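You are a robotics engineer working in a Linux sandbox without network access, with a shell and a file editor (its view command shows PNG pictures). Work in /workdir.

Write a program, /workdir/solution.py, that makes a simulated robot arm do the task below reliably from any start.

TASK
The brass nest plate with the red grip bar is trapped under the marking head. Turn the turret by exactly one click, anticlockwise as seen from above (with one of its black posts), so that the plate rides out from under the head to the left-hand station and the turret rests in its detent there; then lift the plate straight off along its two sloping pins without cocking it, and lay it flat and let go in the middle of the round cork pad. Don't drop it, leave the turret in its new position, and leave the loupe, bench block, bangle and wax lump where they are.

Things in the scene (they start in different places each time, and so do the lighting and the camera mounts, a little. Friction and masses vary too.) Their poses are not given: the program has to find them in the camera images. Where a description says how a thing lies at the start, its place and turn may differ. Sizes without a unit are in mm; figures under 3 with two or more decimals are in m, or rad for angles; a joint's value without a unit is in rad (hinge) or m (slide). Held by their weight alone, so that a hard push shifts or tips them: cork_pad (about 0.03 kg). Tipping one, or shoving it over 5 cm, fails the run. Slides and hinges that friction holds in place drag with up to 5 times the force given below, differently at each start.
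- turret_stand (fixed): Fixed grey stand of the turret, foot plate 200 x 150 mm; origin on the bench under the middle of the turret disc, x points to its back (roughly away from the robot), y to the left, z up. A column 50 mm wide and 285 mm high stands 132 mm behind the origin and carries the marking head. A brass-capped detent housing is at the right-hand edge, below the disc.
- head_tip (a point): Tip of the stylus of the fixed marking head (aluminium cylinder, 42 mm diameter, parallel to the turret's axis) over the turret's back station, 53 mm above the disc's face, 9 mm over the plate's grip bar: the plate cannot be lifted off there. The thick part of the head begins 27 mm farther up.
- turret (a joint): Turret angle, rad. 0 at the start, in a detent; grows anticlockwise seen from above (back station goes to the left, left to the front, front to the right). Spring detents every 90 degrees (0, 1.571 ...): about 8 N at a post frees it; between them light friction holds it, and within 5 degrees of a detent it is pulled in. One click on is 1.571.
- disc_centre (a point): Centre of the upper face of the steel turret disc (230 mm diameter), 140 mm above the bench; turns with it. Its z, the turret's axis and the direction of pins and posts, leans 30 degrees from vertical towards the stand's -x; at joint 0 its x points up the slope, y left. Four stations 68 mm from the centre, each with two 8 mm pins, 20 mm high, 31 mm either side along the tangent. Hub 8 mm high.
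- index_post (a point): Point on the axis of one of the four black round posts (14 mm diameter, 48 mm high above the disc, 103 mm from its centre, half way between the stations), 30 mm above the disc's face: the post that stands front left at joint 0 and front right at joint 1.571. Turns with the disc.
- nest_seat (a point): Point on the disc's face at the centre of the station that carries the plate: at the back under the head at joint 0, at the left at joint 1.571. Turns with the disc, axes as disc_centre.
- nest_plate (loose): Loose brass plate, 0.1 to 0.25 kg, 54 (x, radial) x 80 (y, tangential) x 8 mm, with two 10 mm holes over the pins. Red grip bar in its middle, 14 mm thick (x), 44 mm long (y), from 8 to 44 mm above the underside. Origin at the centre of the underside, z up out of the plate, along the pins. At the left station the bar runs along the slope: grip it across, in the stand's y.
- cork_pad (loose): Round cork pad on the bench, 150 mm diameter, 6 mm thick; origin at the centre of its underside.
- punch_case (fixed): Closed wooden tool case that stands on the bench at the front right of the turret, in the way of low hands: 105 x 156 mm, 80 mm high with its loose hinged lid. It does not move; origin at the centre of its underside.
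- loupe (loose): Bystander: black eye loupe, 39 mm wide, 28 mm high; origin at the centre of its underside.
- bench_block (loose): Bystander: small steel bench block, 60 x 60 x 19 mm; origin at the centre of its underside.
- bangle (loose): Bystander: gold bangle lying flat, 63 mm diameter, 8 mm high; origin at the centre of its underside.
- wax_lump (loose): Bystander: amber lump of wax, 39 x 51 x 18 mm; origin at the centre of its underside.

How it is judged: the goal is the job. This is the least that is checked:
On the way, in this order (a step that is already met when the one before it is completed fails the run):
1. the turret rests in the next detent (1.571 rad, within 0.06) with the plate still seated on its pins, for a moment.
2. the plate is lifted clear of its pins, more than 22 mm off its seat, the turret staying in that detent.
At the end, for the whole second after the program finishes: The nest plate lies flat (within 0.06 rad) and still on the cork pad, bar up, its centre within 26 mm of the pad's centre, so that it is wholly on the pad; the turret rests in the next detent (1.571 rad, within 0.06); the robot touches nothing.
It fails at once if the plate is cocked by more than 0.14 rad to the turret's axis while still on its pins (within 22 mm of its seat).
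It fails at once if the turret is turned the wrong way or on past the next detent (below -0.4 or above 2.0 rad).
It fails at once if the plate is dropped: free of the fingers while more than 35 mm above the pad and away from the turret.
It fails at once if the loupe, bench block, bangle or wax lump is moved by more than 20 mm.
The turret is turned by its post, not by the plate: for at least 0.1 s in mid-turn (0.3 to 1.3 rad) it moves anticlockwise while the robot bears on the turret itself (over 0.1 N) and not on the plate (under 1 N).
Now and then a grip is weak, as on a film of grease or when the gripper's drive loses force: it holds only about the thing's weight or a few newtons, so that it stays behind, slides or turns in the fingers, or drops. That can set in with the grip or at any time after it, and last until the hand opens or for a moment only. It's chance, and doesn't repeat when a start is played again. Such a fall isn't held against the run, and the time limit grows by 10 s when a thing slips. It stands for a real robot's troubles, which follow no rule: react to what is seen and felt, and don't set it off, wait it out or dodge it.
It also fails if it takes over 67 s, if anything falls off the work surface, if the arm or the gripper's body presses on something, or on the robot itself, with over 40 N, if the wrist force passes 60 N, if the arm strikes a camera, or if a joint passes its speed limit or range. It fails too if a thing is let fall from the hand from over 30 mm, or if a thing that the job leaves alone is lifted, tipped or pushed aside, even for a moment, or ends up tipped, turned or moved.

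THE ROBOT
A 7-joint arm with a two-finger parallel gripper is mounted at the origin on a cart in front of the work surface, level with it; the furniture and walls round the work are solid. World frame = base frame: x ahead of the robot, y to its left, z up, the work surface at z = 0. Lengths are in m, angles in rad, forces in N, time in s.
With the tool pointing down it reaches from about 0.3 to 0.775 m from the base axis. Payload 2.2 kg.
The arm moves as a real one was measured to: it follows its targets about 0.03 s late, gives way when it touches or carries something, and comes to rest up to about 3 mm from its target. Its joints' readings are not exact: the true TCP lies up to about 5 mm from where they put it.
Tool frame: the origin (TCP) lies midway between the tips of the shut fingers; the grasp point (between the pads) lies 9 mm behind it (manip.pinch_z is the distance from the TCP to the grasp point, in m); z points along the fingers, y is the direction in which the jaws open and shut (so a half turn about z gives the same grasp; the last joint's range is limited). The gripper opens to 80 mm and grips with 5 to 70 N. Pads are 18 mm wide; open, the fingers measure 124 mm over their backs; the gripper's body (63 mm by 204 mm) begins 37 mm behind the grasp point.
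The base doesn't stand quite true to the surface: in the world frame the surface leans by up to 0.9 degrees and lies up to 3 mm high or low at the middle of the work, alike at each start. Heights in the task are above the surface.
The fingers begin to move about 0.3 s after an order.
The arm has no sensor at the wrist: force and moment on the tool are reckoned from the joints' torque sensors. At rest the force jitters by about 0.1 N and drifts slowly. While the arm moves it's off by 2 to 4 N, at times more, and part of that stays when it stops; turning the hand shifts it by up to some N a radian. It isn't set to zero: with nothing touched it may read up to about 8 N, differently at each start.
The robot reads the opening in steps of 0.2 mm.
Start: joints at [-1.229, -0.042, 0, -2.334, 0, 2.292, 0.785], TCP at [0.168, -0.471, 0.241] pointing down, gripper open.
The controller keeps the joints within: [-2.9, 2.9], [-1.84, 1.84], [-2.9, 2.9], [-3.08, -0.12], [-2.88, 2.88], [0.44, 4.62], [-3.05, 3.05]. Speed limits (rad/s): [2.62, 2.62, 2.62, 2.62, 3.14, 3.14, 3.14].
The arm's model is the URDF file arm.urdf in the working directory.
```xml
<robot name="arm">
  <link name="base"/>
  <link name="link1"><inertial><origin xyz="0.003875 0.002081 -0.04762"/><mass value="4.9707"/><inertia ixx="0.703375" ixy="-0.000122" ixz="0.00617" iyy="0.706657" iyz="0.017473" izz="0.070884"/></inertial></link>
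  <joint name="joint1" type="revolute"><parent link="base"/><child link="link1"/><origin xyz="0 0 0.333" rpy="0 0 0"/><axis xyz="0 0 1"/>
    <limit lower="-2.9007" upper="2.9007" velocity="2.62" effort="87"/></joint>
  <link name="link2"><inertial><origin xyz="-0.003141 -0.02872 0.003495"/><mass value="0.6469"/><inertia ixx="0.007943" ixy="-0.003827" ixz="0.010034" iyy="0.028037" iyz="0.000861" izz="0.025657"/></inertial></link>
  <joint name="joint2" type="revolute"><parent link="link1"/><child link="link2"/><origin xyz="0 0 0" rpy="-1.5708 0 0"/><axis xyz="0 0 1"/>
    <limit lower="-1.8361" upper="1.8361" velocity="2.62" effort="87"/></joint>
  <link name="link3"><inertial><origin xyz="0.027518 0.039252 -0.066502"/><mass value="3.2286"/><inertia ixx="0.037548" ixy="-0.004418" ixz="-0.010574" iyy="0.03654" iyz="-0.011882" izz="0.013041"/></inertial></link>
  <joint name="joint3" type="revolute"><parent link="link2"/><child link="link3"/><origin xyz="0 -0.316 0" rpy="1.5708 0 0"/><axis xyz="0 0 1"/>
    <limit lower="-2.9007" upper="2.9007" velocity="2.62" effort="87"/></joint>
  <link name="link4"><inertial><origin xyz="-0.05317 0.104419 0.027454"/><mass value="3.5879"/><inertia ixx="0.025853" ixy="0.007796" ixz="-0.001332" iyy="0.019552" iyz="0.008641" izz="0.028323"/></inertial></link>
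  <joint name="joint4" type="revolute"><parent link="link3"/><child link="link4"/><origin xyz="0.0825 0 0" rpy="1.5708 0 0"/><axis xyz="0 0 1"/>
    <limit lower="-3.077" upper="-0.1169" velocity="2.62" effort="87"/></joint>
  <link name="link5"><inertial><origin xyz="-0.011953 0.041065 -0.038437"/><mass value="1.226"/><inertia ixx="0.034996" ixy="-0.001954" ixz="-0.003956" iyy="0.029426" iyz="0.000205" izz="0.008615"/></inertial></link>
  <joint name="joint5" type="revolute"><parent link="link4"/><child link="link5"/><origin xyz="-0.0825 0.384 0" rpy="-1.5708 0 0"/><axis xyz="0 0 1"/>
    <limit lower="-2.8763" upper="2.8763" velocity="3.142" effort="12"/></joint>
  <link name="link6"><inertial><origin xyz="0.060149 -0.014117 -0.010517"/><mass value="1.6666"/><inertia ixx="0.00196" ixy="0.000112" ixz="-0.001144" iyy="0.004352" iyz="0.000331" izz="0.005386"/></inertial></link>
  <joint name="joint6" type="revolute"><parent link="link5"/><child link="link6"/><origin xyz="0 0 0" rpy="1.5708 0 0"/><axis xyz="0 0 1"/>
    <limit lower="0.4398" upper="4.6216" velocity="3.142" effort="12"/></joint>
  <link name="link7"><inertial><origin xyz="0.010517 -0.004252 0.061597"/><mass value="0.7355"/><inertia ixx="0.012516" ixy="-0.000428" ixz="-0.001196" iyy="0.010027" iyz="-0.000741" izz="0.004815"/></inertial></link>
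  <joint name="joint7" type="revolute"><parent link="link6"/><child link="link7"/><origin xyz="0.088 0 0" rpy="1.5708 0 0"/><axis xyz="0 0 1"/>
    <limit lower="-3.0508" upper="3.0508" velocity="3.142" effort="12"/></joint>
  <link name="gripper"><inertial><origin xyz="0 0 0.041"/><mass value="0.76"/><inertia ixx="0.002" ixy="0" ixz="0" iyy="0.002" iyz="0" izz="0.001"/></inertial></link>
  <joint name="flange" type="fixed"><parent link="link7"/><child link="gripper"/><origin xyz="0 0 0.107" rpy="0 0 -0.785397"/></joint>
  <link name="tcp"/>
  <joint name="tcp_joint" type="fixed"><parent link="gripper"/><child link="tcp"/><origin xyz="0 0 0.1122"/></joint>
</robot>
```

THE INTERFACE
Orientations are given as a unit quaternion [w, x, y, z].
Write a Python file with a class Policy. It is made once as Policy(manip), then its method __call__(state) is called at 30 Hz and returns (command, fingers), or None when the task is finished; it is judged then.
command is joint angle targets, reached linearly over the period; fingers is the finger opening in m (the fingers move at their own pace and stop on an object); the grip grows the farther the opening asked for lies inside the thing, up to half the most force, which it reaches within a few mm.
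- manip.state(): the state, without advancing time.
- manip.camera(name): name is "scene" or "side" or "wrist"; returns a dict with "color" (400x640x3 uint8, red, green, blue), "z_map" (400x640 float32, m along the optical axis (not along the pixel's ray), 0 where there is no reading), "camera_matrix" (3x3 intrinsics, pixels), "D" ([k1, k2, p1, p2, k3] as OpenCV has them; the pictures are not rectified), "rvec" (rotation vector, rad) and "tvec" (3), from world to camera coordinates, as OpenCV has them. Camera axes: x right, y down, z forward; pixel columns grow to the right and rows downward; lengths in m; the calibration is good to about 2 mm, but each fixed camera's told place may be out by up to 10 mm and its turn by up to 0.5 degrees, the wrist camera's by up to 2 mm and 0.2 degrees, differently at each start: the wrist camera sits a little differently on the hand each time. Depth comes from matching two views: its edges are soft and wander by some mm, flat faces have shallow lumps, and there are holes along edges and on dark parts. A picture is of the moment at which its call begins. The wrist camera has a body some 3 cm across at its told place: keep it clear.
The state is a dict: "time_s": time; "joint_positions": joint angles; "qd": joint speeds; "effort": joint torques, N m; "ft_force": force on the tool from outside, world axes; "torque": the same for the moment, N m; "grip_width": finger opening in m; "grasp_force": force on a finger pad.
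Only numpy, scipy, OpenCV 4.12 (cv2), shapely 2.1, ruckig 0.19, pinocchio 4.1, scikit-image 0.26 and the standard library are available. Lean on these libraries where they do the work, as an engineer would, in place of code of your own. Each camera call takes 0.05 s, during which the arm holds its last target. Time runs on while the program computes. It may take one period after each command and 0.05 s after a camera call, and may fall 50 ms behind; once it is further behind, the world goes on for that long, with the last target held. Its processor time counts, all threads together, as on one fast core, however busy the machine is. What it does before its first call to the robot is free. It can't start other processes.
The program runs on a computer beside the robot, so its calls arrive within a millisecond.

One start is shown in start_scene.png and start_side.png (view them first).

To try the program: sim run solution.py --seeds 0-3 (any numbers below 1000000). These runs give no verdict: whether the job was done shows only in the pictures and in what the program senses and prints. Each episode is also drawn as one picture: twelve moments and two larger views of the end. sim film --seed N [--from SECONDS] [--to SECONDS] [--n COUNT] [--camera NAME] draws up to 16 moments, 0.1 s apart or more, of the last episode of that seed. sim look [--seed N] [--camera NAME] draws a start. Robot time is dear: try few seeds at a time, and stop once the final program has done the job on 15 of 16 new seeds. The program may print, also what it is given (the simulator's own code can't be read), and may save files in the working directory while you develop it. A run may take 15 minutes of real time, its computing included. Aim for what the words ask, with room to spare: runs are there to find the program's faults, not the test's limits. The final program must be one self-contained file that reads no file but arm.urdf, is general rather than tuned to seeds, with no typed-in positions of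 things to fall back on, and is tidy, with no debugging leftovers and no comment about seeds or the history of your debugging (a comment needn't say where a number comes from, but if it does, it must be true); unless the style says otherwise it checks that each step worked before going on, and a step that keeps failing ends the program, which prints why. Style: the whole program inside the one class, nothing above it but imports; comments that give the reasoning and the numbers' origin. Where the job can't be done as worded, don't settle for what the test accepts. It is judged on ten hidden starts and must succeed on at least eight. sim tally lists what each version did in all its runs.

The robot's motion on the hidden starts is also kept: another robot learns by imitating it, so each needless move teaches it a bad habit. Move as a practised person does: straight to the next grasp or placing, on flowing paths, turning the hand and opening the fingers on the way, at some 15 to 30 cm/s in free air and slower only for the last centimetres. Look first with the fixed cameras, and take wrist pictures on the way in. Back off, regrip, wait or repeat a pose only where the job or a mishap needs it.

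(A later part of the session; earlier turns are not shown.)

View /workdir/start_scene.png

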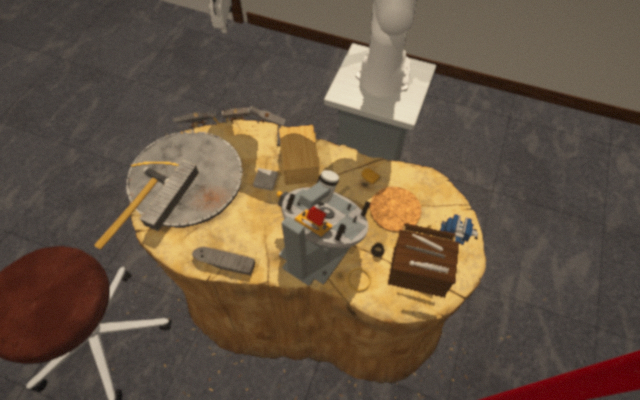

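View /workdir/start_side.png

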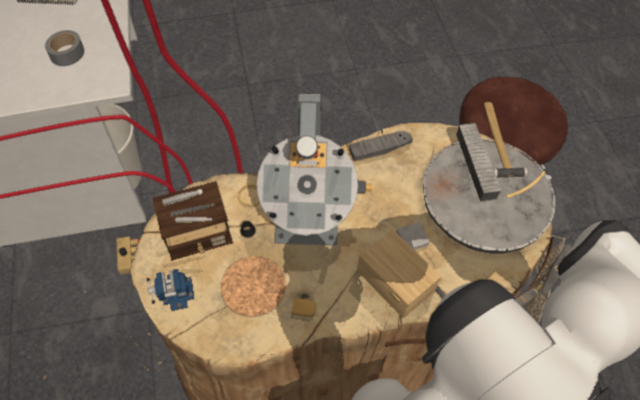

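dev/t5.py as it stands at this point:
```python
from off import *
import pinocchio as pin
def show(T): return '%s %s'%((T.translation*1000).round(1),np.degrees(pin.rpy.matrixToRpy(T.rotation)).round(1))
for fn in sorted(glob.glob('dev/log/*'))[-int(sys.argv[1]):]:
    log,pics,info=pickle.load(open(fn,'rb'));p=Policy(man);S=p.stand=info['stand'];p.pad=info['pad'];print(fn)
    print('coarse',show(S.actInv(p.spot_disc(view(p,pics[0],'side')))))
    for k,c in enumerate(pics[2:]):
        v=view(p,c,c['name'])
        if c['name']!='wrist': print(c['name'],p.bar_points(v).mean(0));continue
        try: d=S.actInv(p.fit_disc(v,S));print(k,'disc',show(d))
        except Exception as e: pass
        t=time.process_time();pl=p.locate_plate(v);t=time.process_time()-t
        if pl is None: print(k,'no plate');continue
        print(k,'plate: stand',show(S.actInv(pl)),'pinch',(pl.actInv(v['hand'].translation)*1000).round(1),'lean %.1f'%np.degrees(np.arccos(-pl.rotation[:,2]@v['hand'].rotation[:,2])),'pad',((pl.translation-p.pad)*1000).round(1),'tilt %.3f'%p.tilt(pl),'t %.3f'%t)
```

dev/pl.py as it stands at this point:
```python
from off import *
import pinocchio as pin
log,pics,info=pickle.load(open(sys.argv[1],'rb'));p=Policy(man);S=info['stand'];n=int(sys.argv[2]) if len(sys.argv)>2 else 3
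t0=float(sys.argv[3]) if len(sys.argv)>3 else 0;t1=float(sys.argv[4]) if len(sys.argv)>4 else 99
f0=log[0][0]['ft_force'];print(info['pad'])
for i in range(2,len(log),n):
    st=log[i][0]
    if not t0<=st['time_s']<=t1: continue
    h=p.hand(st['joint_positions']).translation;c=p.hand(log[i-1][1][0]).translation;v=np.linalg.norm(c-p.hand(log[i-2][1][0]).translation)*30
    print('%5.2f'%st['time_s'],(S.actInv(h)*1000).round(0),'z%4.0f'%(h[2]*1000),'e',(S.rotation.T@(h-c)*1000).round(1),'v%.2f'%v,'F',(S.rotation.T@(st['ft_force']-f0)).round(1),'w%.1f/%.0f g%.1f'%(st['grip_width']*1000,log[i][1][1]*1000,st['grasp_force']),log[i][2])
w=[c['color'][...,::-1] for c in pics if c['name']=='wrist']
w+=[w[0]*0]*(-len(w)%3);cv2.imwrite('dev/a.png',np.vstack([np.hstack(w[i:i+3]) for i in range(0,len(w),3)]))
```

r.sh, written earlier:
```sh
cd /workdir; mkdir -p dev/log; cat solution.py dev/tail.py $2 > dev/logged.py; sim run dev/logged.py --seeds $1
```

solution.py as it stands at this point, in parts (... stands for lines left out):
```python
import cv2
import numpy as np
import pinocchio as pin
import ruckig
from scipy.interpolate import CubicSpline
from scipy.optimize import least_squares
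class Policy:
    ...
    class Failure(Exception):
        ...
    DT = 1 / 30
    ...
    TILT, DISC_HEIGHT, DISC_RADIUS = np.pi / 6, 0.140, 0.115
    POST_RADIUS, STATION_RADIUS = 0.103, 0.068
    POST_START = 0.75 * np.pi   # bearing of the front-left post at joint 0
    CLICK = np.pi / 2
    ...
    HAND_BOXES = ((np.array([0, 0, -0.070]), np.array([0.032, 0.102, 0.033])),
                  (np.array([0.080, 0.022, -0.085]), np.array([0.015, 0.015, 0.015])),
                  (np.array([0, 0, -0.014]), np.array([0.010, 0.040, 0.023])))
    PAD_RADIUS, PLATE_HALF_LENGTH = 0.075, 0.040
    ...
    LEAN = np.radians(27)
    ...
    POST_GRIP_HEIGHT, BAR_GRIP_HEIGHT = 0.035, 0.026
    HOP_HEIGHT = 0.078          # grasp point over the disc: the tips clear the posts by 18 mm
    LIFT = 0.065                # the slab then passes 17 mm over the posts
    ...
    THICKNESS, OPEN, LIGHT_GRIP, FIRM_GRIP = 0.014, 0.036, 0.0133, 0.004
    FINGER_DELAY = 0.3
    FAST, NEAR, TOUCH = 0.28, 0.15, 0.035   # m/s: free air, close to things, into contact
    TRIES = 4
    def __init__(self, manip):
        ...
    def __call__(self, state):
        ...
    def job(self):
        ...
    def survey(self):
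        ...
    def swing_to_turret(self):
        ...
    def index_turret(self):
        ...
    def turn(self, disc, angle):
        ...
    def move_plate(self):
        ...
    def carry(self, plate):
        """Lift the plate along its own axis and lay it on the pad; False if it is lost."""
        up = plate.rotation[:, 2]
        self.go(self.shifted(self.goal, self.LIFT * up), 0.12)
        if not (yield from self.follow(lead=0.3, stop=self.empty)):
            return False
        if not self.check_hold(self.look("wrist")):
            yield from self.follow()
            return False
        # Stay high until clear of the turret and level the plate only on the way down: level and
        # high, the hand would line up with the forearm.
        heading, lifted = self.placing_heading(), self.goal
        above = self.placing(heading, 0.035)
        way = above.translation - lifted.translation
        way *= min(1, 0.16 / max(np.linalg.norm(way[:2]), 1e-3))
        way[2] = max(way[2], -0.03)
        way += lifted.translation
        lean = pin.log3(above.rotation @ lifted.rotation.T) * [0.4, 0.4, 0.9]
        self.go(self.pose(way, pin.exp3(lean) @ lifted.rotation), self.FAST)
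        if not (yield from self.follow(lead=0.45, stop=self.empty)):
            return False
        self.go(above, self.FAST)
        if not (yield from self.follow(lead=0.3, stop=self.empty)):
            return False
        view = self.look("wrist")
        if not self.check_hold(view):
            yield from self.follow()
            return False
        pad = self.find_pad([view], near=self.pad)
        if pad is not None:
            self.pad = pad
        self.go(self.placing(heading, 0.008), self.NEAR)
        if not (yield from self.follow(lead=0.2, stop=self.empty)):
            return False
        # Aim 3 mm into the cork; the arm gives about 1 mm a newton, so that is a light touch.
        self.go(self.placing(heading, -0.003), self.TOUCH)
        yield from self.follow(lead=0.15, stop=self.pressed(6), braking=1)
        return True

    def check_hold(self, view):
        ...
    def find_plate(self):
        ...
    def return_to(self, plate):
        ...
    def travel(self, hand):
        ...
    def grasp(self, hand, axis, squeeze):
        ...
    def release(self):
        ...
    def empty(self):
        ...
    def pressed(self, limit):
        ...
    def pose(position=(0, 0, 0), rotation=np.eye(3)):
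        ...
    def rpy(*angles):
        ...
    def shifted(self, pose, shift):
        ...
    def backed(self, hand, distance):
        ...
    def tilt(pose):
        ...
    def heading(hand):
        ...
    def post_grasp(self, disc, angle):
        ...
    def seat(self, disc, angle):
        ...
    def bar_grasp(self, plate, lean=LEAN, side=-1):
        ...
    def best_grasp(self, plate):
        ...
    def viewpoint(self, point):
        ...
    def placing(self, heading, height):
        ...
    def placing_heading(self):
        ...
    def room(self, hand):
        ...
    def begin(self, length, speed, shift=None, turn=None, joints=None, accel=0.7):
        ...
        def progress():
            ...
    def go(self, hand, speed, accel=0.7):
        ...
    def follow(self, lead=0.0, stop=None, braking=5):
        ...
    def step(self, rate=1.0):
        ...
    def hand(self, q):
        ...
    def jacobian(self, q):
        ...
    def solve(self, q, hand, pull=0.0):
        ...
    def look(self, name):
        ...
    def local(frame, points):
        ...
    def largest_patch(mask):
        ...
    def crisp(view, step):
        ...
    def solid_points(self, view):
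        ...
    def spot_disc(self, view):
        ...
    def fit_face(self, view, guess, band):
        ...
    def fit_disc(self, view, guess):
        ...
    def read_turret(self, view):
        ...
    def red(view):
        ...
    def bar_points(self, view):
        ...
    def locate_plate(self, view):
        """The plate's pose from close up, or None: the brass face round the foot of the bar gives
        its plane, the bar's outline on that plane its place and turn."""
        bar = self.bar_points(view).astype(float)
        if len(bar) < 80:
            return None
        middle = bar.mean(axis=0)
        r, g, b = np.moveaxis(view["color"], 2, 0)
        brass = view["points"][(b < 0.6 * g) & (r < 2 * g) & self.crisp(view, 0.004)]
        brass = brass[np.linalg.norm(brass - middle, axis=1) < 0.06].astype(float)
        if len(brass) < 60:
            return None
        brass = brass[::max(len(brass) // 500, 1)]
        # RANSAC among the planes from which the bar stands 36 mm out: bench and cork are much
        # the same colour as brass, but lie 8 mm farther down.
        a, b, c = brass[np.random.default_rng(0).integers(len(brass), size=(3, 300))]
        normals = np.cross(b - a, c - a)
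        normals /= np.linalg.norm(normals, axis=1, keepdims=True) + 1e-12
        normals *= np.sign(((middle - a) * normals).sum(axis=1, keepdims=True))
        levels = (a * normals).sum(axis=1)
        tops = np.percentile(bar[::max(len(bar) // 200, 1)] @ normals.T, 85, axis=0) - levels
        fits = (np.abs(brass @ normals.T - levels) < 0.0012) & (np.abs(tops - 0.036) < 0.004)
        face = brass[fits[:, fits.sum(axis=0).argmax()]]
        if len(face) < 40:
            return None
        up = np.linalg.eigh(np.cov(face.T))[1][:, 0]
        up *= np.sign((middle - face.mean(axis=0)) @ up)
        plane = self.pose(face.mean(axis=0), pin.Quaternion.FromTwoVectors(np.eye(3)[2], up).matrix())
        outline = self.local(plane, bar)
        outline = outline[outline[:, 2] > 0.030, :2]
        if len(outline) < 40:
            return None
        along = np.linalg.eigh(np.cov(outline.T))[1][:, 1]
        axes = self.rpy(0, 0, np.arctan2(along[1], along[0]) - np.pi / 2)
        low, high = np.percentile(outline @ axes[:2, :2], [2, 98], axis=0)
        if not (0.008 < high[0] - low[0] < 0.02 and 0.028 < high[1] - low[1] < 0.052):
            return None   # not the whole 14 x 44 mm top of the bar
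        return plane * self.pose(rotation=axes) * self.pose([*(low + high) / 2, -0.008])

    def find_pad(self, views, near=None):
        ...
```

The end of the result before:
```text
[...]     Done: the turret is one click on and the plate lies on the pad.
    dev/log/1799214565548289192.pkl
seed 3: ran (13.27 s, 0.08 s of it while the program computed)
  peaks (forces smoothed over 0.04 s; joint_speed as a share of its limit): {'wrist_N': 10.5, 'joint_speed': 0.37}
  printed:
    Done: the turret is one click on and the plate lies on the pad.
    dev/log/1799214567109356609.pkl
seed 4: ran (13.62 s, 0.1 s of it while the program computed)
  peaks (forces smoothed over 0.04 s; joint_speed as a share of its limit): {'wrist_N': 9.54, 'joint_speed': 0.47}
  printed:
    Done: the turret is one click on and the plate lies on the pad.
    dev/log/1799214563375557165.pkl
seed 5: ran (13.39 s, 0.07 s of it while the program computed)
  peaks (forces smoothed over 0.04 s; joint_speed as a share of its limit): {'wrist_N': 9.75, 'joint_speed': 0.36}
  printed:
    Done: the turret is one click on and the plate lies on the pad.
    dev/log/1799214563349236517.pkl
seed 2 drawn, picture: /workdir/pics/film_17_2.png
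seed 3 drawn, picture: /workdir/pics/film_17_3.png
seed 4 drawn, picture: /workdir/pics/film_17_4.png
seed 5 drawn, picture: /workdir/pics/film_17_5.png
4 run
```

```bash
cd /workdir; python dev/t5.py 4; python dev/pl.py dev/log/1799214563375557165.pkl 3 2.4 | sed 's/index_turret.//;s/move_plate.//'
```

View /workdir/dev/a.png

View /workdir/pics/film_17_3.png

```text
dev/log/1799214563349236517.pkl
coarse [-4.5 -2.2  4. ] [-0.1  0.   0.7]
0 disc [-0. -0. -0.] [ 0. -0. -0.]
0 plate: stand [67.9  1.1 -0.3] [0.1 0.3 0.2] pinch [-151.2   53.9  120.4] lean 26.0 pad [ 227.6 -130.1  167.6] tilt 0.519 t 0.005
1 disc [ 0.3 -0.4  0.6] [-0.2 -0.   0.3]
1 plate: stand [-0.3 67.2  0.1] [ 0.   0.1 89.9] pinch [-34.2  38.9  78.9] lean 27.1 pad [179.4 -55.4 134.3] tilt 0.523 t 0.008
2 disc [0.9 0.1 0.7] [-0.2 -0.   2.6]
2 plate: stand [ 4.4 69.5 45.4] [ 0.3 -0.2 90.8] pinch [-0.9  4.5 25.4] lean 27.4 pad [161.3 -50.6 175.8] tilt 0.518 t 0.005
3 plate: stand [-199.2   84.8   24.4] [ 25.3 -10.7 110.3] pinch [-1.1  4.7 25.6] lean 27.0 pad [-0.1 -9.1 55.9] tilt 0.050 t 0.010
4 plate: stand [-232.4   92.   -21.3] [ 28.1 -10.9 110.3] pinch [-0.6 27.8 76.9] lean 26.9 pad [-4.7 -0.6 -0.2] tilt 0.001 t 0.010
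dev/log/1799214563375557165.pkl
coarse [-6.1 -7.5  5.6] [-0.1 -0.   0.5]
0 disc [-0.  0.  0.] [-0. -0. -0.]
0 plate: stand [67.3  0.  -0.3] [ 0. -0.  0.] pinch [-149.5   44.   121.7] lean 26.2 pad [ 249.2 -217.   167.1] tilt 0.523 t 0.009
1 disc [-0.  -1.1  0.4] [-0.2  0.  -0. ]
1 plate: stand [-0.3 66.5 -0.2] [-0.   0.2 89.2] pinch [-34.9  38.5  79.6] lean 27.0 pad [ 208.8 -137.9  133.9] tilt 0.523 t 0.008
2 disc [ 1.  -0.7  0.5] [-0.2  0.   3.3]
2 plate: stand [ 4.8 68.6 45.1] [-0.   0.1 90.3] pinch [-1.2  4.5 25.6] lean 27.0 pad [ 191.7 -131.6  175.7] tilt 0.524 t 0.008
3 plate: stand [-246.1  137.2   47.3] [ 20.9 -19.9 128.9] pinch [-1.3  4.5 25.5] lean 27.3 pad [ -2.9 -10.4  52.7] tilt 0.039 t 0.005
4 plate: stand [-275.6  145.7    3. ] [ 23.1 -19.7 129.3] pinch [-1.7 28.7 76.7] lean 27.4 pad [-4.1 -1.1 -0.4] tilt 0.003 t 0.009
dev/log/1799214565548289192.pkl
coarse [ 8.3  8.2 -1.8] [-0.2 -0.   0.2]
0 disc [-0.  -0.1 -0. ] [ 0.  0. -0.]
0 plate: stand [68.1  0.8 -0.3] [-0.1 -0.1 -0.5] pinch [-137.1   61.2  114.8] lean 25.8 pad [ 207.4 -195.3  166.4] tilt 0.524 t 0.009
1 disc [ 0.3 -1.9  0.4] [-0.2 -0.  -0. ]
1 plate: stand [ 0.6 65.9 -0.1] [ 0.1  0.5 89.5] pinch [-33.9  39.4  79.3] lean 27.2 pad [ 166.5 -117.7  133. ] tilt 0.522 t 0.008
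2 disc [ 0.6 -1.3  0.6] [-0.2  0.   2.6]
2 plate: stand [ 4.4 68.4 45.2] [-0.  -0.4 90. ] pinch [-1.1  4.1 25.6] lean 27.0 pad [ 148.4 -110.6  174.2] tilt 0.524 t 0.009
3 plate: stand [-204.6  145.2   24.1] [ 23.1 -15.7 119.9] pinch [-1.1  4.1 25.6] lean 27.1 pad [ 2.1  6.2 51.9] tilt 0.048 t 0.010
4 plate: stand [-233.8  136.5  -19.1] [ 25.8 -15.8 120.3] pinch [-1.5 28.5 76.8] lean 27.2 pad [-3.6 -1.  -0.2] tilt 0.003 t 0.010
dev/log/1799214567109356609.pkl
coarse [  2.4 -10.6  -1.3] [-0.2  0.   0.1]
0 disc [ 0.  0. -0.] [-0.  0.  0.]
0 plate: stand [67.1  0.5 -0.3] [ 0.   0.  -0.2] pinch [-143.9   45.9  117.1] lean 25.6 pad [ 241.6 -186.4  167. ] tilt 0.524 t 0.004
1 disc [-0.3 -1.3  0.2] [-0.2  0.1  0.1]
1 plate: stand [-1.  66.  -0.2] [ 0.2  0.1 89.7] pinch [-33.   37.9  77.9] lean 27.2 pad [ 182.9 -120.5  133.3] tilt 0.521 t 0.008
2 disc [ 0.4 -0.8  0.4] [-0.2  0.1  5.2]
2 plate: stand [ 3.5 68.4 44.6] [ 0.2 -0.1 90.1] pinch [-1.3  3.7 25.8] lean 27.1 pad [ 164.4 -118.2  174.3] tilt 0.522 t 0.008
3 plate: stand [-195.9  175.1   11.7] [ 25.6 -11.5 111.5] pinch [-1.3  3.8 25.8] lean 27.0 pad [  8.7 -10.2  46.6] tilt 0.040 t 0.009
4 plate: stand [-231.5  183.7  -21.9] [ 27.9 -11.4 111.4] pinch [-1.4 26.4 82.9] lean 27.0 pad [-5.3 -1.3 -0.3] tilt 0.003 t 0.009
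[0.4195 0.2345 0.0044]
 2.47 [-85. -71. 136.] z 213 e [-1.2 -7.5  1.6] v0.28 F [ 0.3  0.1 -1.2] w35.9/36 g0.0 swing_to_turret/follow
 2.57 [-84. -44. 132.] z 210 e [-1.1 -7.6  1.5] v0.28 F [ 0.6  1.6 -1.8] w35.9/36 g0.0 swing_to_turret/follow
 2.67 [-83. -16. 128.] z 207 e [-1.2 -7.6  1.3] v0.28 F [-0.  -0.2 -0.2] w35.9/36 g0.0 swing_to_turret/follow
 2.77 [-83.  12. 125.] z 205 e [-1.4 -6.6  0.9] v0.26 F [-0.3  1.5 -0.8] w35.9/36 g0.0 swing_to_turret/follow
 2.87 [-82.  37. 122.] z 203 e [-1.9 -3.3  0.4] v0.20 F [ 1.1  2.1 -1.3] w35.9/36 g0.0 swing_to_turret/follow
 3.02 [-82.  54. 120.] z 202 e [-2.1 -1.7 -0.2] v0.13 F [-0.4 -0.7 -1.1] w35.9/36 g0.0 grasp/follow
 3.12 [-79.  61. 120.] z 203 e [-1.3 -4.8  1.9] v0.10 F [ 0.3 -0.3  0.1] w35.9/36 g0.0 grasp/follow
 3.22 [-76.  71. 115.] z 200 e [-1.7 -0.2  4.7] v0.10 F [ 1.   2.1 -0. ] w35.9/36 g0.0 grasp/follow
 3.32 [-74.  74. 104.] z 192 e [-1.6  0.8  5.7] v0.14 F [2.4 2.2 1.1] w35.9/36 g0.0 grasp/follow
 3.42 [-73.  72.  89.] z 179 e [-0.6 -0.9  5.2] v0.15 F [ 2.6  0.8 -1.6] w35.9/36 g0.0 grasp/follow
 3.52 [-74.  71.  73.] z 164 e [-1.4 -1.8  4. ] v0.15 F [ 1.4  1.4 -1.8] w35.9/13 g0.0 grasp/follow
 3.62 [-75.  71.  58.] z 151 e [-2.  -1.4  3.8] v0.14 F [ 1.4  1.6 -2.1] w35.9/13 g0.0 grasp/follow
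 3.72 [-75.  72.  45.] z 141 e [-1.7 -1.   2.3] v0.10 F [ 0.4  1.2 -1.9] w35.9/13 g0.0 grasp/follow
 3.82 [-74.  71.  37.] z 133 e [-1.3 -1.4 -0.1] v0.05 F [ 0.2  1.7 -0.9] w35.9/13 g0.0 grasp/follow
 3.92 [-74.  72.  34.] z 131 e [-0.8 -1.2 -1. ] v0.01 F [-0.1  2.3 -1.4] w29.8/13 g0.0 grasp/follow
 4.02 [-73.  72.  34.] z 132 e [-0.4 -0.9 -0.7] v0.00 F [ 0.2  2.1 -0.8] w20.2/13 g0.0 grasp
 4.12 [-73.  72.  34.] z 132 e [-0.4 -1.  -0.7] v0.00 F [-1.5 -0.   0.8] w14.3/13 g1.1 grasp
 4.22 [-73.  72.  34.] z 132 e [-0.5 -1.2 -0.7] v0.00 F [ 0.2  0.4 -0.1] w13.8/13 g16.0 turn/follow
 4.32 [-73.  72.  34.] z 132 e [ 0.1 -0.6 -0.7] v0.02 F [ 0.9  0.6 -0.4] w13.8/13 g16.4 turn/follow
 4.42 [-74.  71.  34.] z 132 e [ 2.6  2.1 -0.8] v0.05 F [ 3.6  3.5 -1.4] w13.8/13 g16.3 turn/follow
 4.52 [-75.  70.  34.] z 131 e [ 6.3  6.5 -0.8] v0.09 F [ 7.5  6.9 -1.9] w13.8/13 g16.4 turn/follow
 4.62 [-80.  64.  34.] z 128 e [ 7.   9.2 -0.9] v0.12 F [ 6.1  7.5 -1.4] w13.8/13 g16.3 turn/follow
 4.72 [-90.  51.  34.] z 123 e [ 3.4  8.3 -0.8] v0.15 F [0.6 3.6 0.1] w13.8/13 g16.4 turn/follow
 4.82 [-98.  36.  34.] z 119 e [ 0.6  7.4 -0.7] v0.15 F [1.5 4.1 0.9] w13.8/13 g16.3 turn/follow
 4.92 [-103.   22.   34.] z 117 e [-1.1  8.5 -0.7] v0.15 F [-1.   7.2  0.3] w13.8/13 g16.2 turn/follow
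 5.02 [-106.    7.   34.] z 115 e [-2.6  8.7 -0.6] v0.15 F [-3.6  6.6  0.8] w13.8/13 g16.3 turn/follow
 5.12 [-105.   -9.   34.] z 116 e [-3.4  7.5 -0.5] v0.15 F [-4.2  4.4  1.1] w13.8/13 g16.3 turn/follow
 5.22 [-102.  -24.   35.] z 117 e [-3.8  6.3 -0.4] v0.15 F [-1.7  3.7  1.7] w13.8/13 g16.3 turn/follow
 5.32 [-97. -39.  35.] z 120 e [-4.3  5.6 -0.3] v0.15 F [-1.5  2.5  2.3] w13.8/13 g16.3 turn/follow
 5.42 [-90. -52.  35.] z 123 e [-4.1  4.  -0.1] v0.13 F [-1.6  3.8  1.7] w13.8/13 g16.3 turn/follow
 5.52 [-86. -60.  35.] z 125 e [-5.6  5.  -0.1] v0.09 F [-4.3  6.6  1.8] w13.8/13 g16.6 turn/follow
 5.62 [-81. -66.  35.] z 128 e [-5.3  3.5 -0. ] v0.06 F [-2.2  3.4 -0.7] w13.8/13 g16.3 turn/follow
 5.72 [-74. -74.  35.] z 131 e [-0.8 -1.2 -0. ] v0.02 F [ 3.4 -0.6 -0.8] w13.8/36 g16.3 release
 5.82 [-72. -75.  35.] z 132 e [ 0.7 -2.4 -0. ] v0.00 F [ 2.1 -1.2  0.4] w13.8/36 g16.4 release
 5.92 [-72. -75.  35.] z 132 e [ 0.6 -2.4 -0.1] v0.00 F [ 1.4 -1.5  0.5] w13.8/36 g16.4 release
 6.02 [-72. -75.  35.] z 132 e [ 0.4 -1.8 -0.2] v0.00 F [ 1.6  1.4 -1.8] w17.0/36 g0.0 release
 6.12 [-73. -73.  35.] z 132 e [-0.  -0.3 -0.2] v0.00 F [ 1.3  1.4 -2.3] w26.1/36 g0.0 follow
 6.22 [-73. -73.  35.] z 132 e [-0.  -0.2 -2. ] v0.03 F [ 1.6  1.4 -2.6] w34.2/36 g0.0 follow
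 6.32 [-72. -74.  38.] z 135 e [ 0.7 -0.7 -6.6] v0.10 F [ 1.9 -0.2 -2.7] w35.7/36 g0.0 follow
 6.42 [-71. -74.  50.] z 145 e [ 1.5 -1.  -7.4] v0.13 F [ 2.8 -1.1 -1.8] w35.9/36 g0.0 follow
 6.52 [-71. -73.  65.] z 158 e [ 1.3 -0.5 -4.2] v0.11 F [ 2.3  0.1 -0.3] w35.9/36 g0.0 follow
 6.62 [-71. -72.  76.] z 168 e [ 0.2 -2.3 -0.1] v0.07 F [ 2.8 -1.   0.7] w35.9/36 g0.0 follow
 6.72 [-70. -66.  79.] z 172 e [-1.9 -5.9  1.4] v0.13 F [ 2.9 -1.8 -1.6] w35.9/36 g0.0 follow
 6.82 [-66. -52.  79.] z 173 e [-3.  -8.2  0.8] v0.19 F [ 2.8 -0.2 -1.9] w35.9/36 g0.0 follow
 6.92 [-59. -30.  79.] z 177 e [-3.1 -9.   0.6] v0.26 F [ 3.  -1.  -1.5] w35.9/36 g0.0 follow
 7.02 [-50.  -3.  79.] z 182 e [-3.2 -8.   1.3] v0.28 F [ 1.8  0.2 -0.7] w35.9/36 g0.0 follow
 7.12 [-42.  24.  80.] z 186 e [-3.  -5.4  1.8] v0.24 F [ 3.   0.9 -1.8] w35.9/36 g0.0 follow
 7.27 [-34.  47.  79.] z 189 e [-1.9 -1.6  1.1] v0.17 F [ 3.1  0.8 -1.3] w35.9/36 g0.0 grasp/follow
 7.37 [-30.  54.  77.] z 190 e [-3.1 -6.1  1.6] v0.12 F [ 3.1  0.5 -1.8] w35.9/36 g0.0 grasp/follow
 7.47 [-24.  67.  73.] z 190 e [-2.3  0.5  4.6] v0.10 F [ 2.1  1.6 -1.8] w35.9/36 g0.0 grasp/follow
 7.57 [-20.  70.  64.] z 185 e [-3.3  2.4  6. ] v0.13 F [ 1.1  1.3 -0.8] w35.9/36 g0.0 grasp/follow
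 7.67 [-14.  66.  50.] z 175 e [-4.1 -1.5  4.3] v0.14 F [ 0.5 -0.4 -2.9] w35.9/4 g0.0 grasp/follow
 7.77 [-7. 65. 38.] z 167 e [-2.5 -2.5  2.1] v0.11 F [ 2.8  1.1 -3.6] w35.9/4 g0.0 grasp/follow
 7.87 [-2. 65. 29.] z 163 e [-1.  -1.7  0.3] v0.06 F [ 3.6  1.9 -3.7] w35.9/4 g0.0 grasp/follow
 7.97 [-1. 66. 26.] z 161 e [-0.6 -0.7 -0.5] v0.01 F [ 2.9  2.3 -2.9] w32.7/4 g0.0 grasp/follow
 8.07 [-1. 66. 26.] z 161 e [-0.6 -0.6 -0.5] v0.00 F [ 2.4  2.2 -2.7] w23.6/4 g0.0 grasp
 8.17 [-1. 66. 26.] z 161 e [-0.5 -0.6 -0.5] v0.00 F [ 3.5  1.1 -0.5] w13.8/4 g21.2 grasp
 8.27 [-0. 66. 26.] z 161 e [-0.4 -0.7 -0.7] v0.01 F [ 1.8  2.3 -1.4] w13.8/4 g35.0 carry/follow
 8.37 [-0. 66. 26.] z 161 e [-0.4 -0.7 -3.9] v0.06 F [ 2.3  2.6 -5.5] w13.8/4 g35.0 carry/follow
 8.47 [-0. 66. 31.] z 165 e [-0.3 -1.  -8.7] v0.11 F [ 0.9  2.3 -6.2] w13.8/4 g35.0 carry/follow
 8.57 [ 0. 66. 44.] z 177 e [ 0.3 -0.8 -7.5] v0.12 F [ 1.3  0.6 -5.3] w13.8/4 g35.0 carry/follow
 8.67 [ 0. 68. 59.] z 190 e [ 0.5  0.5 -4.5] v0.12 F [ 2.1 -0.2 -3.9] w13.8/4 g35.0 carry/follow
 8.77 [ 0. 67. 71.] z 200 e [ 0.3  0.2 -4.6] v0.12 F [ 1.5 -0.1 -3.7] w13.8/4 g35.0 carry/follow
 8.92 [-0. 67. 80.] z 208 e [ 0.2 -0.6 -5.8] v0.10 F [ 1.8 -1.4 -4. ] w13.8/4 g35.0 carry/follow
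 9.02 [-3. 68. 88.] z 213 e [ 2.7 -0.9 -4.9] v0.09 F [ 2.4 -0.6 -3.6] w13.8/4 g35.0 carry/follow
 9.12 [-11.  74.  94.] z 214 e [ 4.7  0.7 -2.6] v0.14 F [ 3.6  0.8 -2. ] w13.8/4 g35.0 carry/follow
 9.22 [-26.  80.  98.] z 210 e [ 5.6  1.  -4.3] v0.20 F [ 3.6  1.4 -2.3] w13.8/4 g35.0 carry/follow
 9.32 [-48.  87. 103.] z 204 e [ 5.9  0.1 -6.4] v0.25 F [ 1.8 -0.5 -4.4] w13.8/4 g35.0 carry/follow
 9.42 [-72.  95. 112.] z 200 e [ 5.1 -0.  -5.3] v0.26 F [ 2.   0.3 -2.5] w13.8/4 g35.0 carry/follow
 9.52 [-96. 103. 121.] z 196 e [ 4.1 -0.4 -3.6] v0.25 F [ 4.   0.1 -3. ] w13.8/4 g35.0 carry/follow
 9.62 [-118.  110.  128.] z 191 e [ 2.4 -0.8 -2.9] v0.21 F [ 3.2 -0.5 -4.1] w13.8/4 g35.0 carry/follow
 9.72 [-135.  115.  133.] z 186 e [ 1.9 -1.7 -1.4] v0.17 F [ 3.2  0.1 -4.4] w13.8/4 g35.0 carry/follow
 9.82 [-151.  118.  131.] z 177 e [ 2.4 -2.6  0.8] v0.18 F [ 5.6 -0.1 -5.4] w13.8/4 g35.0 carry/follow
 9.92 [-167.  121.  125.] z 163 e [ 2.5 -3.1  3.6] v0.20 F [ 4.3  1.2 -2.3] w13.8/4 g35.0 carry/follow
10.02 [-186.  123.  111.] z 143 e [ 2.5 -3.9  4.8] v0.25 F [ 3.4  0.6 -3.9] w13.8/4 g35.0 carry/follow
10.12 [-207.  126.   95.] z 118 e [ 1.8 -3.7  3.9] v0.26 F [ 4.   0.1 -4.5] w13.8/4 g35.0 carry/follow
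10.22 [-226.  131.   79.] z  95 e [ 0.2 -2.3  2.6] v0.21 F [ 4.   2.4 -4.7] w13.8/4 g35.0 carry/follow
10.37 [-241.  135.   65.] z  75 e [-2.  -0.3 -0.8] v0.14 F [ 4.   1.1 -4.2] w13.8/4 g35.0 carry/follow
10.47 [-246.  134.   61.] z  69 e [ 1.3 -2.3  3. ] v0.10 F [ 5.6  0.3 -1.9] w13.8/4 g35.0 carry/follow
10.57 [-253.  136.   54.] z  60 e [-0.8 -3.   4.2] v0.10 F [ 4.3  1.9 -3.5] w13.8/4 g35.0 carry/follow
10.67 [-256.  140.   44.] z  49 e [-1.  -1.8  3.3] v0.10 F [ 4.5  1.7 -4.6] w13.8/4 g35.0 carry/follow
10.77 [-259.  143.   34.] z  39 e [-1.4 -1.7  0.2] v0.06 F [ 2.6  1.2 -5.3] w13.8/4 g35.0 carry/follow
10.87 [-261.  144.   29.] z  34 e [-1.4 -1.2 -1.4] v0.04 F [ 3.5  1.5 -4.7] w13.8/4 g35.0 carry/follow
10.97 [-261.  144.   28.] z  33 e [-0.5 -1.   0.5] v0.04 F [ 4.2  2.2 -3.9] w13.8/4 g35.0 carry/follow
11.07 [-263.  144.   26.] z  30 e [-0.5 -1.3  1.5] v0.03 F [ 4.4  1.8 -4. ] w13.8/36 g35.0 release
11.17 [-263.  144.   25.] z  30 e [ 1.2 -0.6  2.5] v0.01 F [7.6 0.6 5.9] w13.8/36 g35.0 release
11.27 [-263.  144.   25.] z  30 e [ 1.3 -0.6  2.6] v0.00 F [7.5 0.3 6.6] w13.8/36 g35.0 release
11.37 [-263.  144.   25.] z  30 e [ 1.3 -0.6  2.6] v0.00 F [7.4 0.2 6.7] w13.8/36 g35.0 release
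11.47 [-264.  144.   24.] z  28 e [-0.3 -1.   0.9] v0.00 F [ 5.3  1.7 -2. ] w19.9/36 g0.0 release
11.57 [-264.  144.   22.] z  26 e [-0.6 -0.8 -0.5] v0.01 F [ 5.   1.9 -2.7] w29.5/36 g0.0 follow
11.67 [-264.  144.   23.] z  27 e [-0.5  0.5 -3.3] v0.06 F [ 5.   2.7 -3.6] w35.2/36 g0.0 follow
11.77 [-262.  143.   28.] z  32 e [-0.1  2.1 -7.7] v0.12 F [ 5.8  2.7 -4.7] w35.9/36 g0.0 follow
11.87 [-259.  139.   41.] z  45 e [-0.   2.5 -8. ] v0.15 F [ 5.8  1.8 -4.6] w35.9/36 g0.0 follow
11.97 [-257.  134.   58.] z  61 e [ 0.3  2.3 -5. ] v0.14 F [ 4.6  2.4 -2.5] w35.9/36 g0.0 follow
12.07 [-255.  129.   71.] z  74 e [ 0.8  0.9 -2.3] v0.09 F [ 6.1  1.5 -2.8] w35.9/36 g0.0 follow
12.17 [-254.  126.   79.] z  80 e [ 0.7 -0.5  0.3] v0.03 F [ 6.1  2.3 -2.7] w35.9/36 g0.0 follow
```

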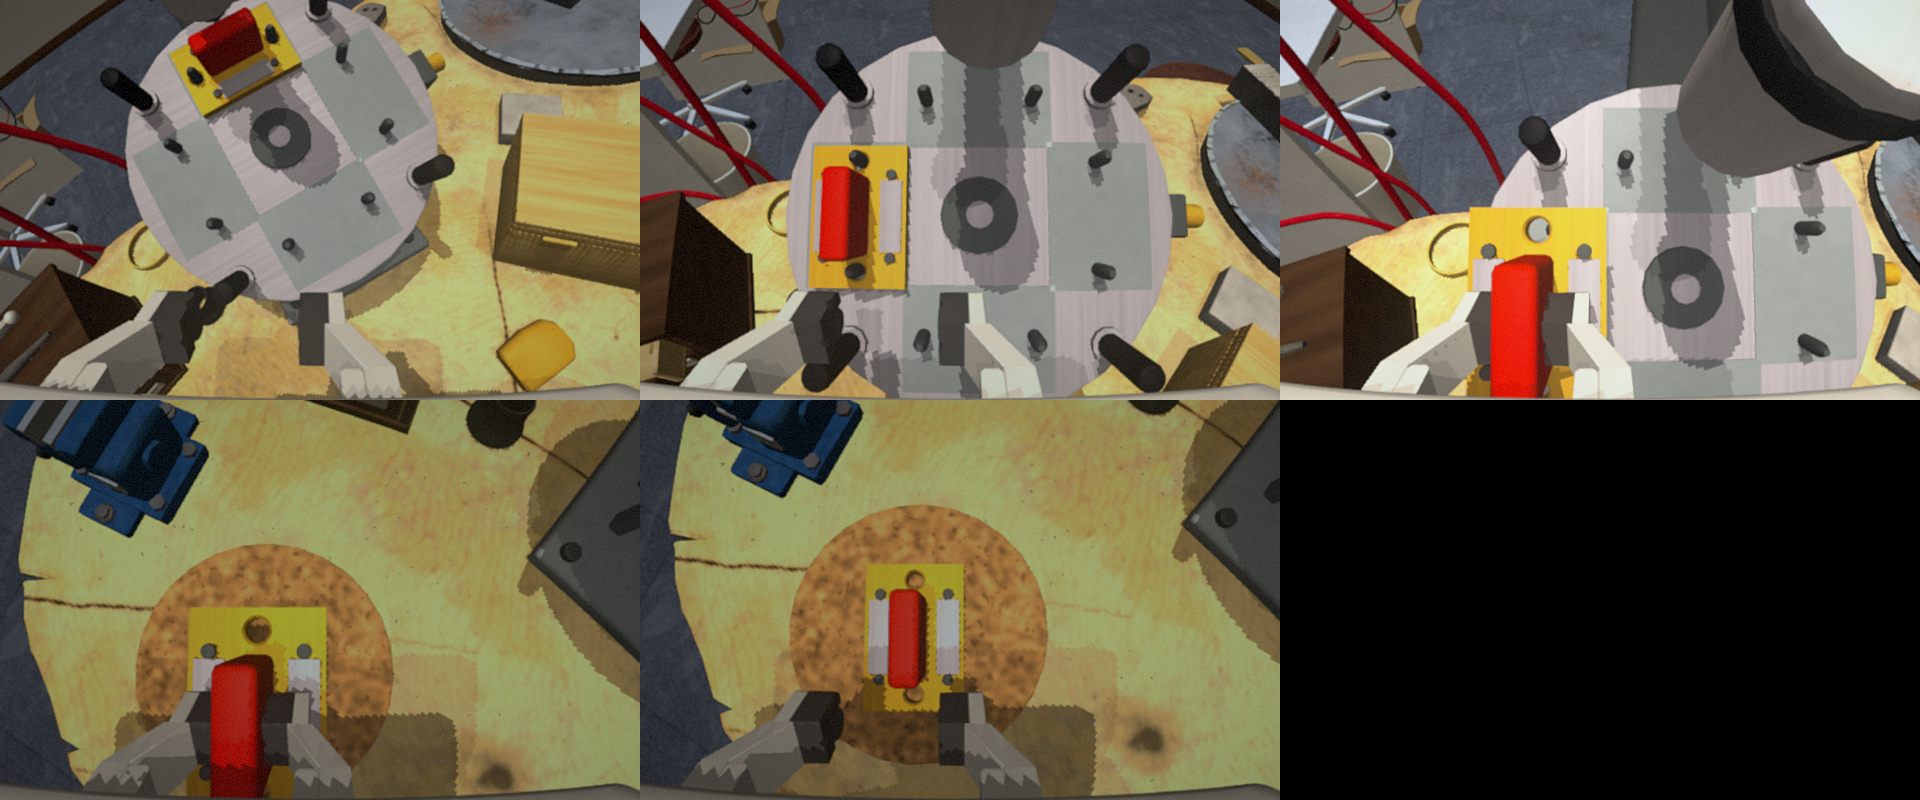

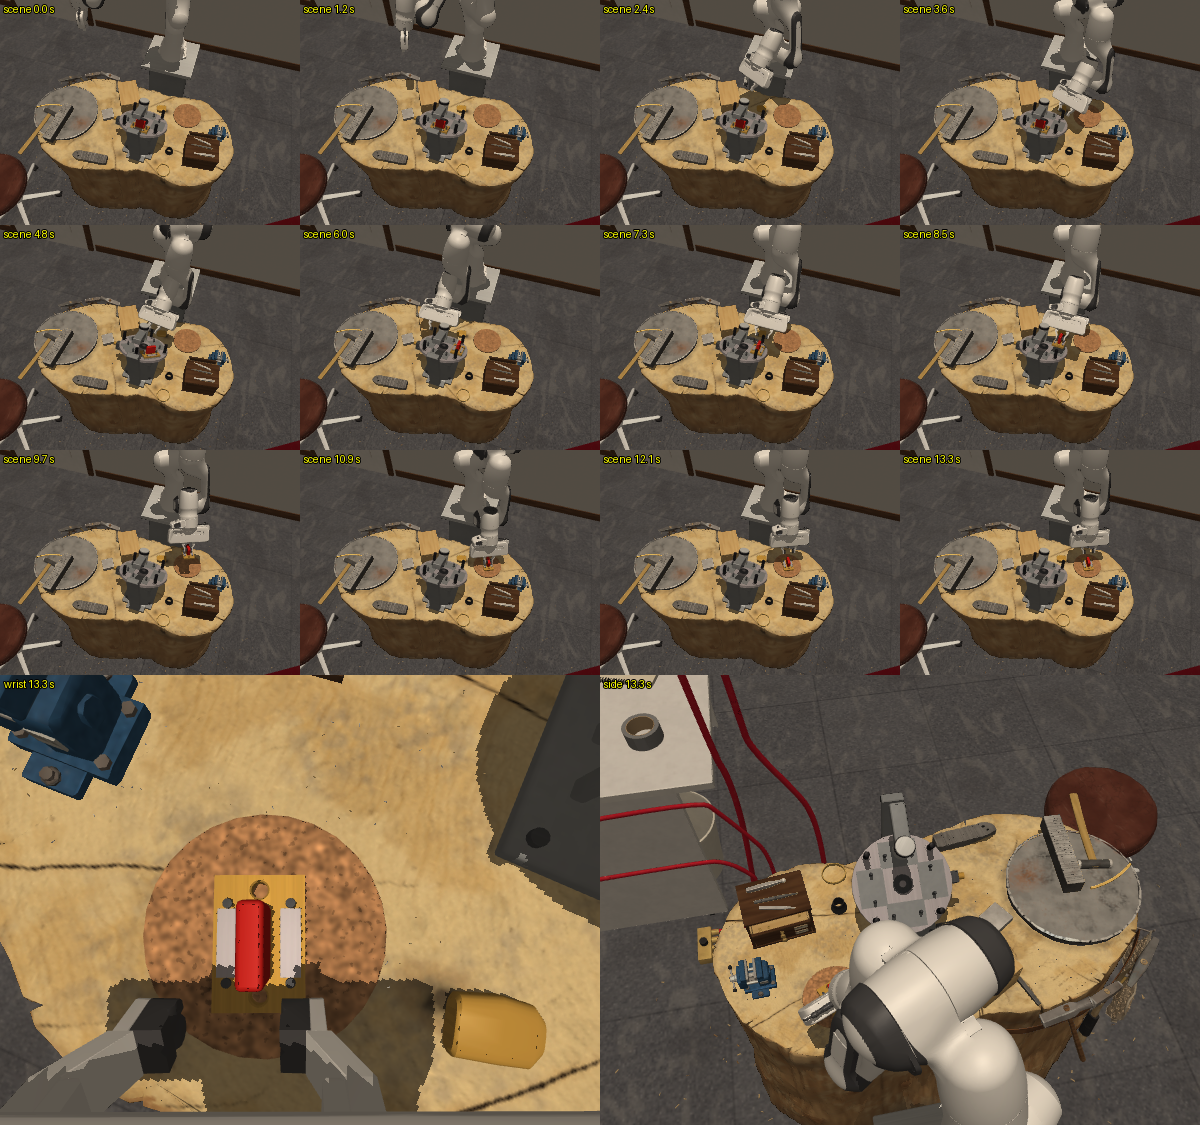

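```bash
cd /workdir; python - <<'E'
s=open('solution.py').read()
def one(a,b):
    global s
    assert s.count(a)==1,a
    s=s.replace(a,b)
one('''        along = np.linalg.eigh(np.cov(outline.T))[1][:, 1]
''','''        along = np.linalg.eigh(np.cov(outline.T))[1][:, 1]
        along *= np.sign(along @ (plane.rotation.T @ view["hand"].rotation[:, 0])[:2]) or 1
''')
one('''            return None   # not the whole 14 x 44 mm top of the bar
''','''            return None   # not the 14 x 44 mm top of the bar
        # The hand may hide the end nearer to it; the percentiles span 42 mm of a whole bar.
        low[1] = min(low[1], high[1] - 0.042)
''')
one('''Aim 3 mm into the cork; the arm gives about 1 mm a newton, so that is a light touch.''','''Aim 1.5 mm into the cork: the arm gives way, so that is a touch of a few newtons.''')
one('heading, -0.003)','heading, -0.0015)')
open('solution.py','w').write(s)
E
python dev/t5.py 2 | grep -v disc; sh dev/r.sh 6-17 | grep -v drawn
```

```text
dev/log/1799214565548289192.pkl
coarse [ 8.3  8.2 -1.8] [-0.2 -0.   0.2]
0 plate: stand [68.1  2.4 -0.3] [  0.1   0.1 179.5] pinch [137.1 -59.7 114.8] lean 25.8 pad [ 207.8 -193.8  166.4] tilt 0.524 t 0.005
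1 plate: stand [-0.6 65.9 -0.1] [ -0.1  -0.5 -90.5] pinch [ 33.9 -38.2  79.3] lean 27.2 pad [ 165.5 -117.4  132.5] tilt 0.522 t 0.008
2 plate: stand [ 1.4 68.4 45.2] [  0.    0.4 -90. ] pinch [ 1.1 -1.  25.6] lean 27.0 pad [ 145.9 -110.   172.7] tilt 0.524 t 0.005
3 plate: stand [-206.8  143.6   25.2] [-23.1  15.7 -60.1] pinch [ 1.1 -1.  25.6] lean 27.1 pad [-0.7  5.2 51.7] tilt 0.048 t 0.010
4 plate: stand [-234.6  135.9  -18.7] [-25.8  15.8 -59.7] pinch [  1.5 -27.5  76.8] lean 27.2 pad [-4.5 -1.4 -0.2] tilt 0.003 t 0.009
dev/log/1799214567109356609.pkl
coarse [  2.4 -10.6  -1.3] [-0.2  0.   0.1]
0 plate: stand [67.1  1.7 -0.3] [ -0.   -0.  179.8] pinch [143.9 -44.8 117.1] lean 25.6 pad [ 241.6 -185.2  167. ] tilt 0.524 t 0.005
1 plate: stand [-2.1 66.  -0.2] [ -0.2  -0.1 -90.3] pinch [ 33.  -36.8  77.9] lean 27.2 pad [ 181.9 -120.5  132.7] tilt 0.521 t 0.009
2 plate: stand [ 0.2 68.4 44.6] [ -0.2   0.1 -89.9] pinch [ 1.3 -0.4 25.8] lean 27.1 pad [ 161.5 -118.2  172.7] tilt 0.522 t 0.010
3 plate: stand [-198.5  173.8   13.1] [-25.6  11.5 -68.5] pinch [ 1.3 -0.5 25.8] lean 27.0 pad [  5.7 -11.6  46.5] tilt 0.040 t 0.010
4 plate: stand [-232.3  183.3  -21.4] [-27.9  11.4 -68.6] pinch [  1.4 -25.3  82.9] lean 27.0 pad [-6.3 -1.8 -0.3] tilt 0.003 t 0.010
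seed 6: ran (13.36 s, 0.07 s of it while the program computed)
  peaks (forces smoothed over 0.04 s; joint_speed as a share of its limit): {'wrist_N': 12.18, 'joint_speed': 0.36}
  printed:
    Done: the turret is one click on and the plate lies on the pad.
    dev/log/1799214622611490574.pkl
seed 7: ran (13.47 s, 0.08 s of it while the program computed)
  peaks (forces smoothed over 0.04 s; joint_speed as a share of its limit): {'wrist_N': 10.58, 'joint_speed': 0.35}
  printed:
    Done: the turret is one click on and the plate lies on the pad.
    dev/log/1799214623795557686.pkl
seed 8: ran (13.35 s, 0.07 s of it while the program computed)
  peaks (forces smoothed over 0.04 s; joint_speed as a share of its limit): {'wrist_N': 11.5, 'joint_speed': 0.35}
  printed:
    Done: the turret is one click on and the plate lies on the pad.
    dev/log/1799214628291714385.pkl
seed 9: ran (13.27 s, 0.08 s of it while the program computed)
  peaks (forces smoothed over 0.04 s; joint_speed as a share of its limit): {'wrist_N': 10.79, 'joint_speed': 0.35}
  printed:
    Done: the turret is one click on and the plate lies on the pad.
    dev/log/1799214627899972171.pkl
seed 10: ran (13.38 s, 0.07 s of it while the program computed)
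  peaks (forces smoothed over 0.04 s; joint_speed as a share of its limit): {'wrist_N': 12.23, 'joint_speed': 0.35}
  printed:
    Done: the turret is one click on and the plate lies on the pad.
    dev/log/1799214648372334608.pkl
seed 11: ran (13.57 s, 0.06 s of it while the program computed)
  peaks (forces smoothed over 0.04 s; joint_speed as a share of its limit): {'wrist_N': 10.26, 'joint_speed': 0.41}
  printed:
    Done: the turret is one click on and the plate lies on the pad.
    dev/log/1799214650729870491.pkl
seed 12: ran (13.25 s)
  peaks (forces smoothed over 0.04 s; joint_speed as a share of its limit): {'wrist_N': 12.85, 'joint_speed': 0.42}
  printed:
    Done: the turret is one click on and the plate lies on the pad.
    dev/log/1799214651623841825.pkl
seed 13: ran (13.42 s, 0.07 s of it while the program computed)
  peaks (forces smoothed over 0.04 s; joint_speed as a share of its limit): {'wrist_N': 12.57, 'joint_speed': 0.36}
  printed:
    Done: the turret is one click on and the plate lies on the pad.
    dev/log/1799214653250494997.pkl
seed 14: ran (13.25 s, 0.07 s of it while the program computed)
  peaks (forces smoothed over 0.04 s; joint_speed as a share of its limit): {'wrist_N': 10.72, 'joint_speed': 0.34}
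  printed:
    Done: the turret is one click on and the plate lies on the pad.
    dev/log/1799214672080298284.pkl
seed 15: ran (13.47 s, 0.06 s of it while the program computed)
  peaks (forces smoothed over 0.04 s; joint_speed as a share of its limit): {'wrist_N': 11.94, 'joint_speed': 0.4}
  printed:
    Done: the turret is one click on and the plate lies on the pad.
    dev/log/1799214678077742820.pkl
seed 16: ran (13.32 s, 0.07 s of it while the program computed)
  peaks (forces smoothed over 0.04 s; joint_speed as a share of its limit): {'wrist_N': 9.82, 'joint_speed': 0.36}
  printed:
    Done: the turret is one click on and the plate lies on the pad.
    dev/log/1799214676466372824.pkl
seed 17: ran (13.37 s, 0.08 s of it while the program computed)
  peaks (forces smoothed over 0.04 s; joint_speed as a share of its limit): {'wrist_N': 11.36, 'joint_speed': 0.4}
  printed:
    Done: the turret is one click on and the plate lies on the pad.
    dev/log/1799214675518915715.pkl
12 run
```

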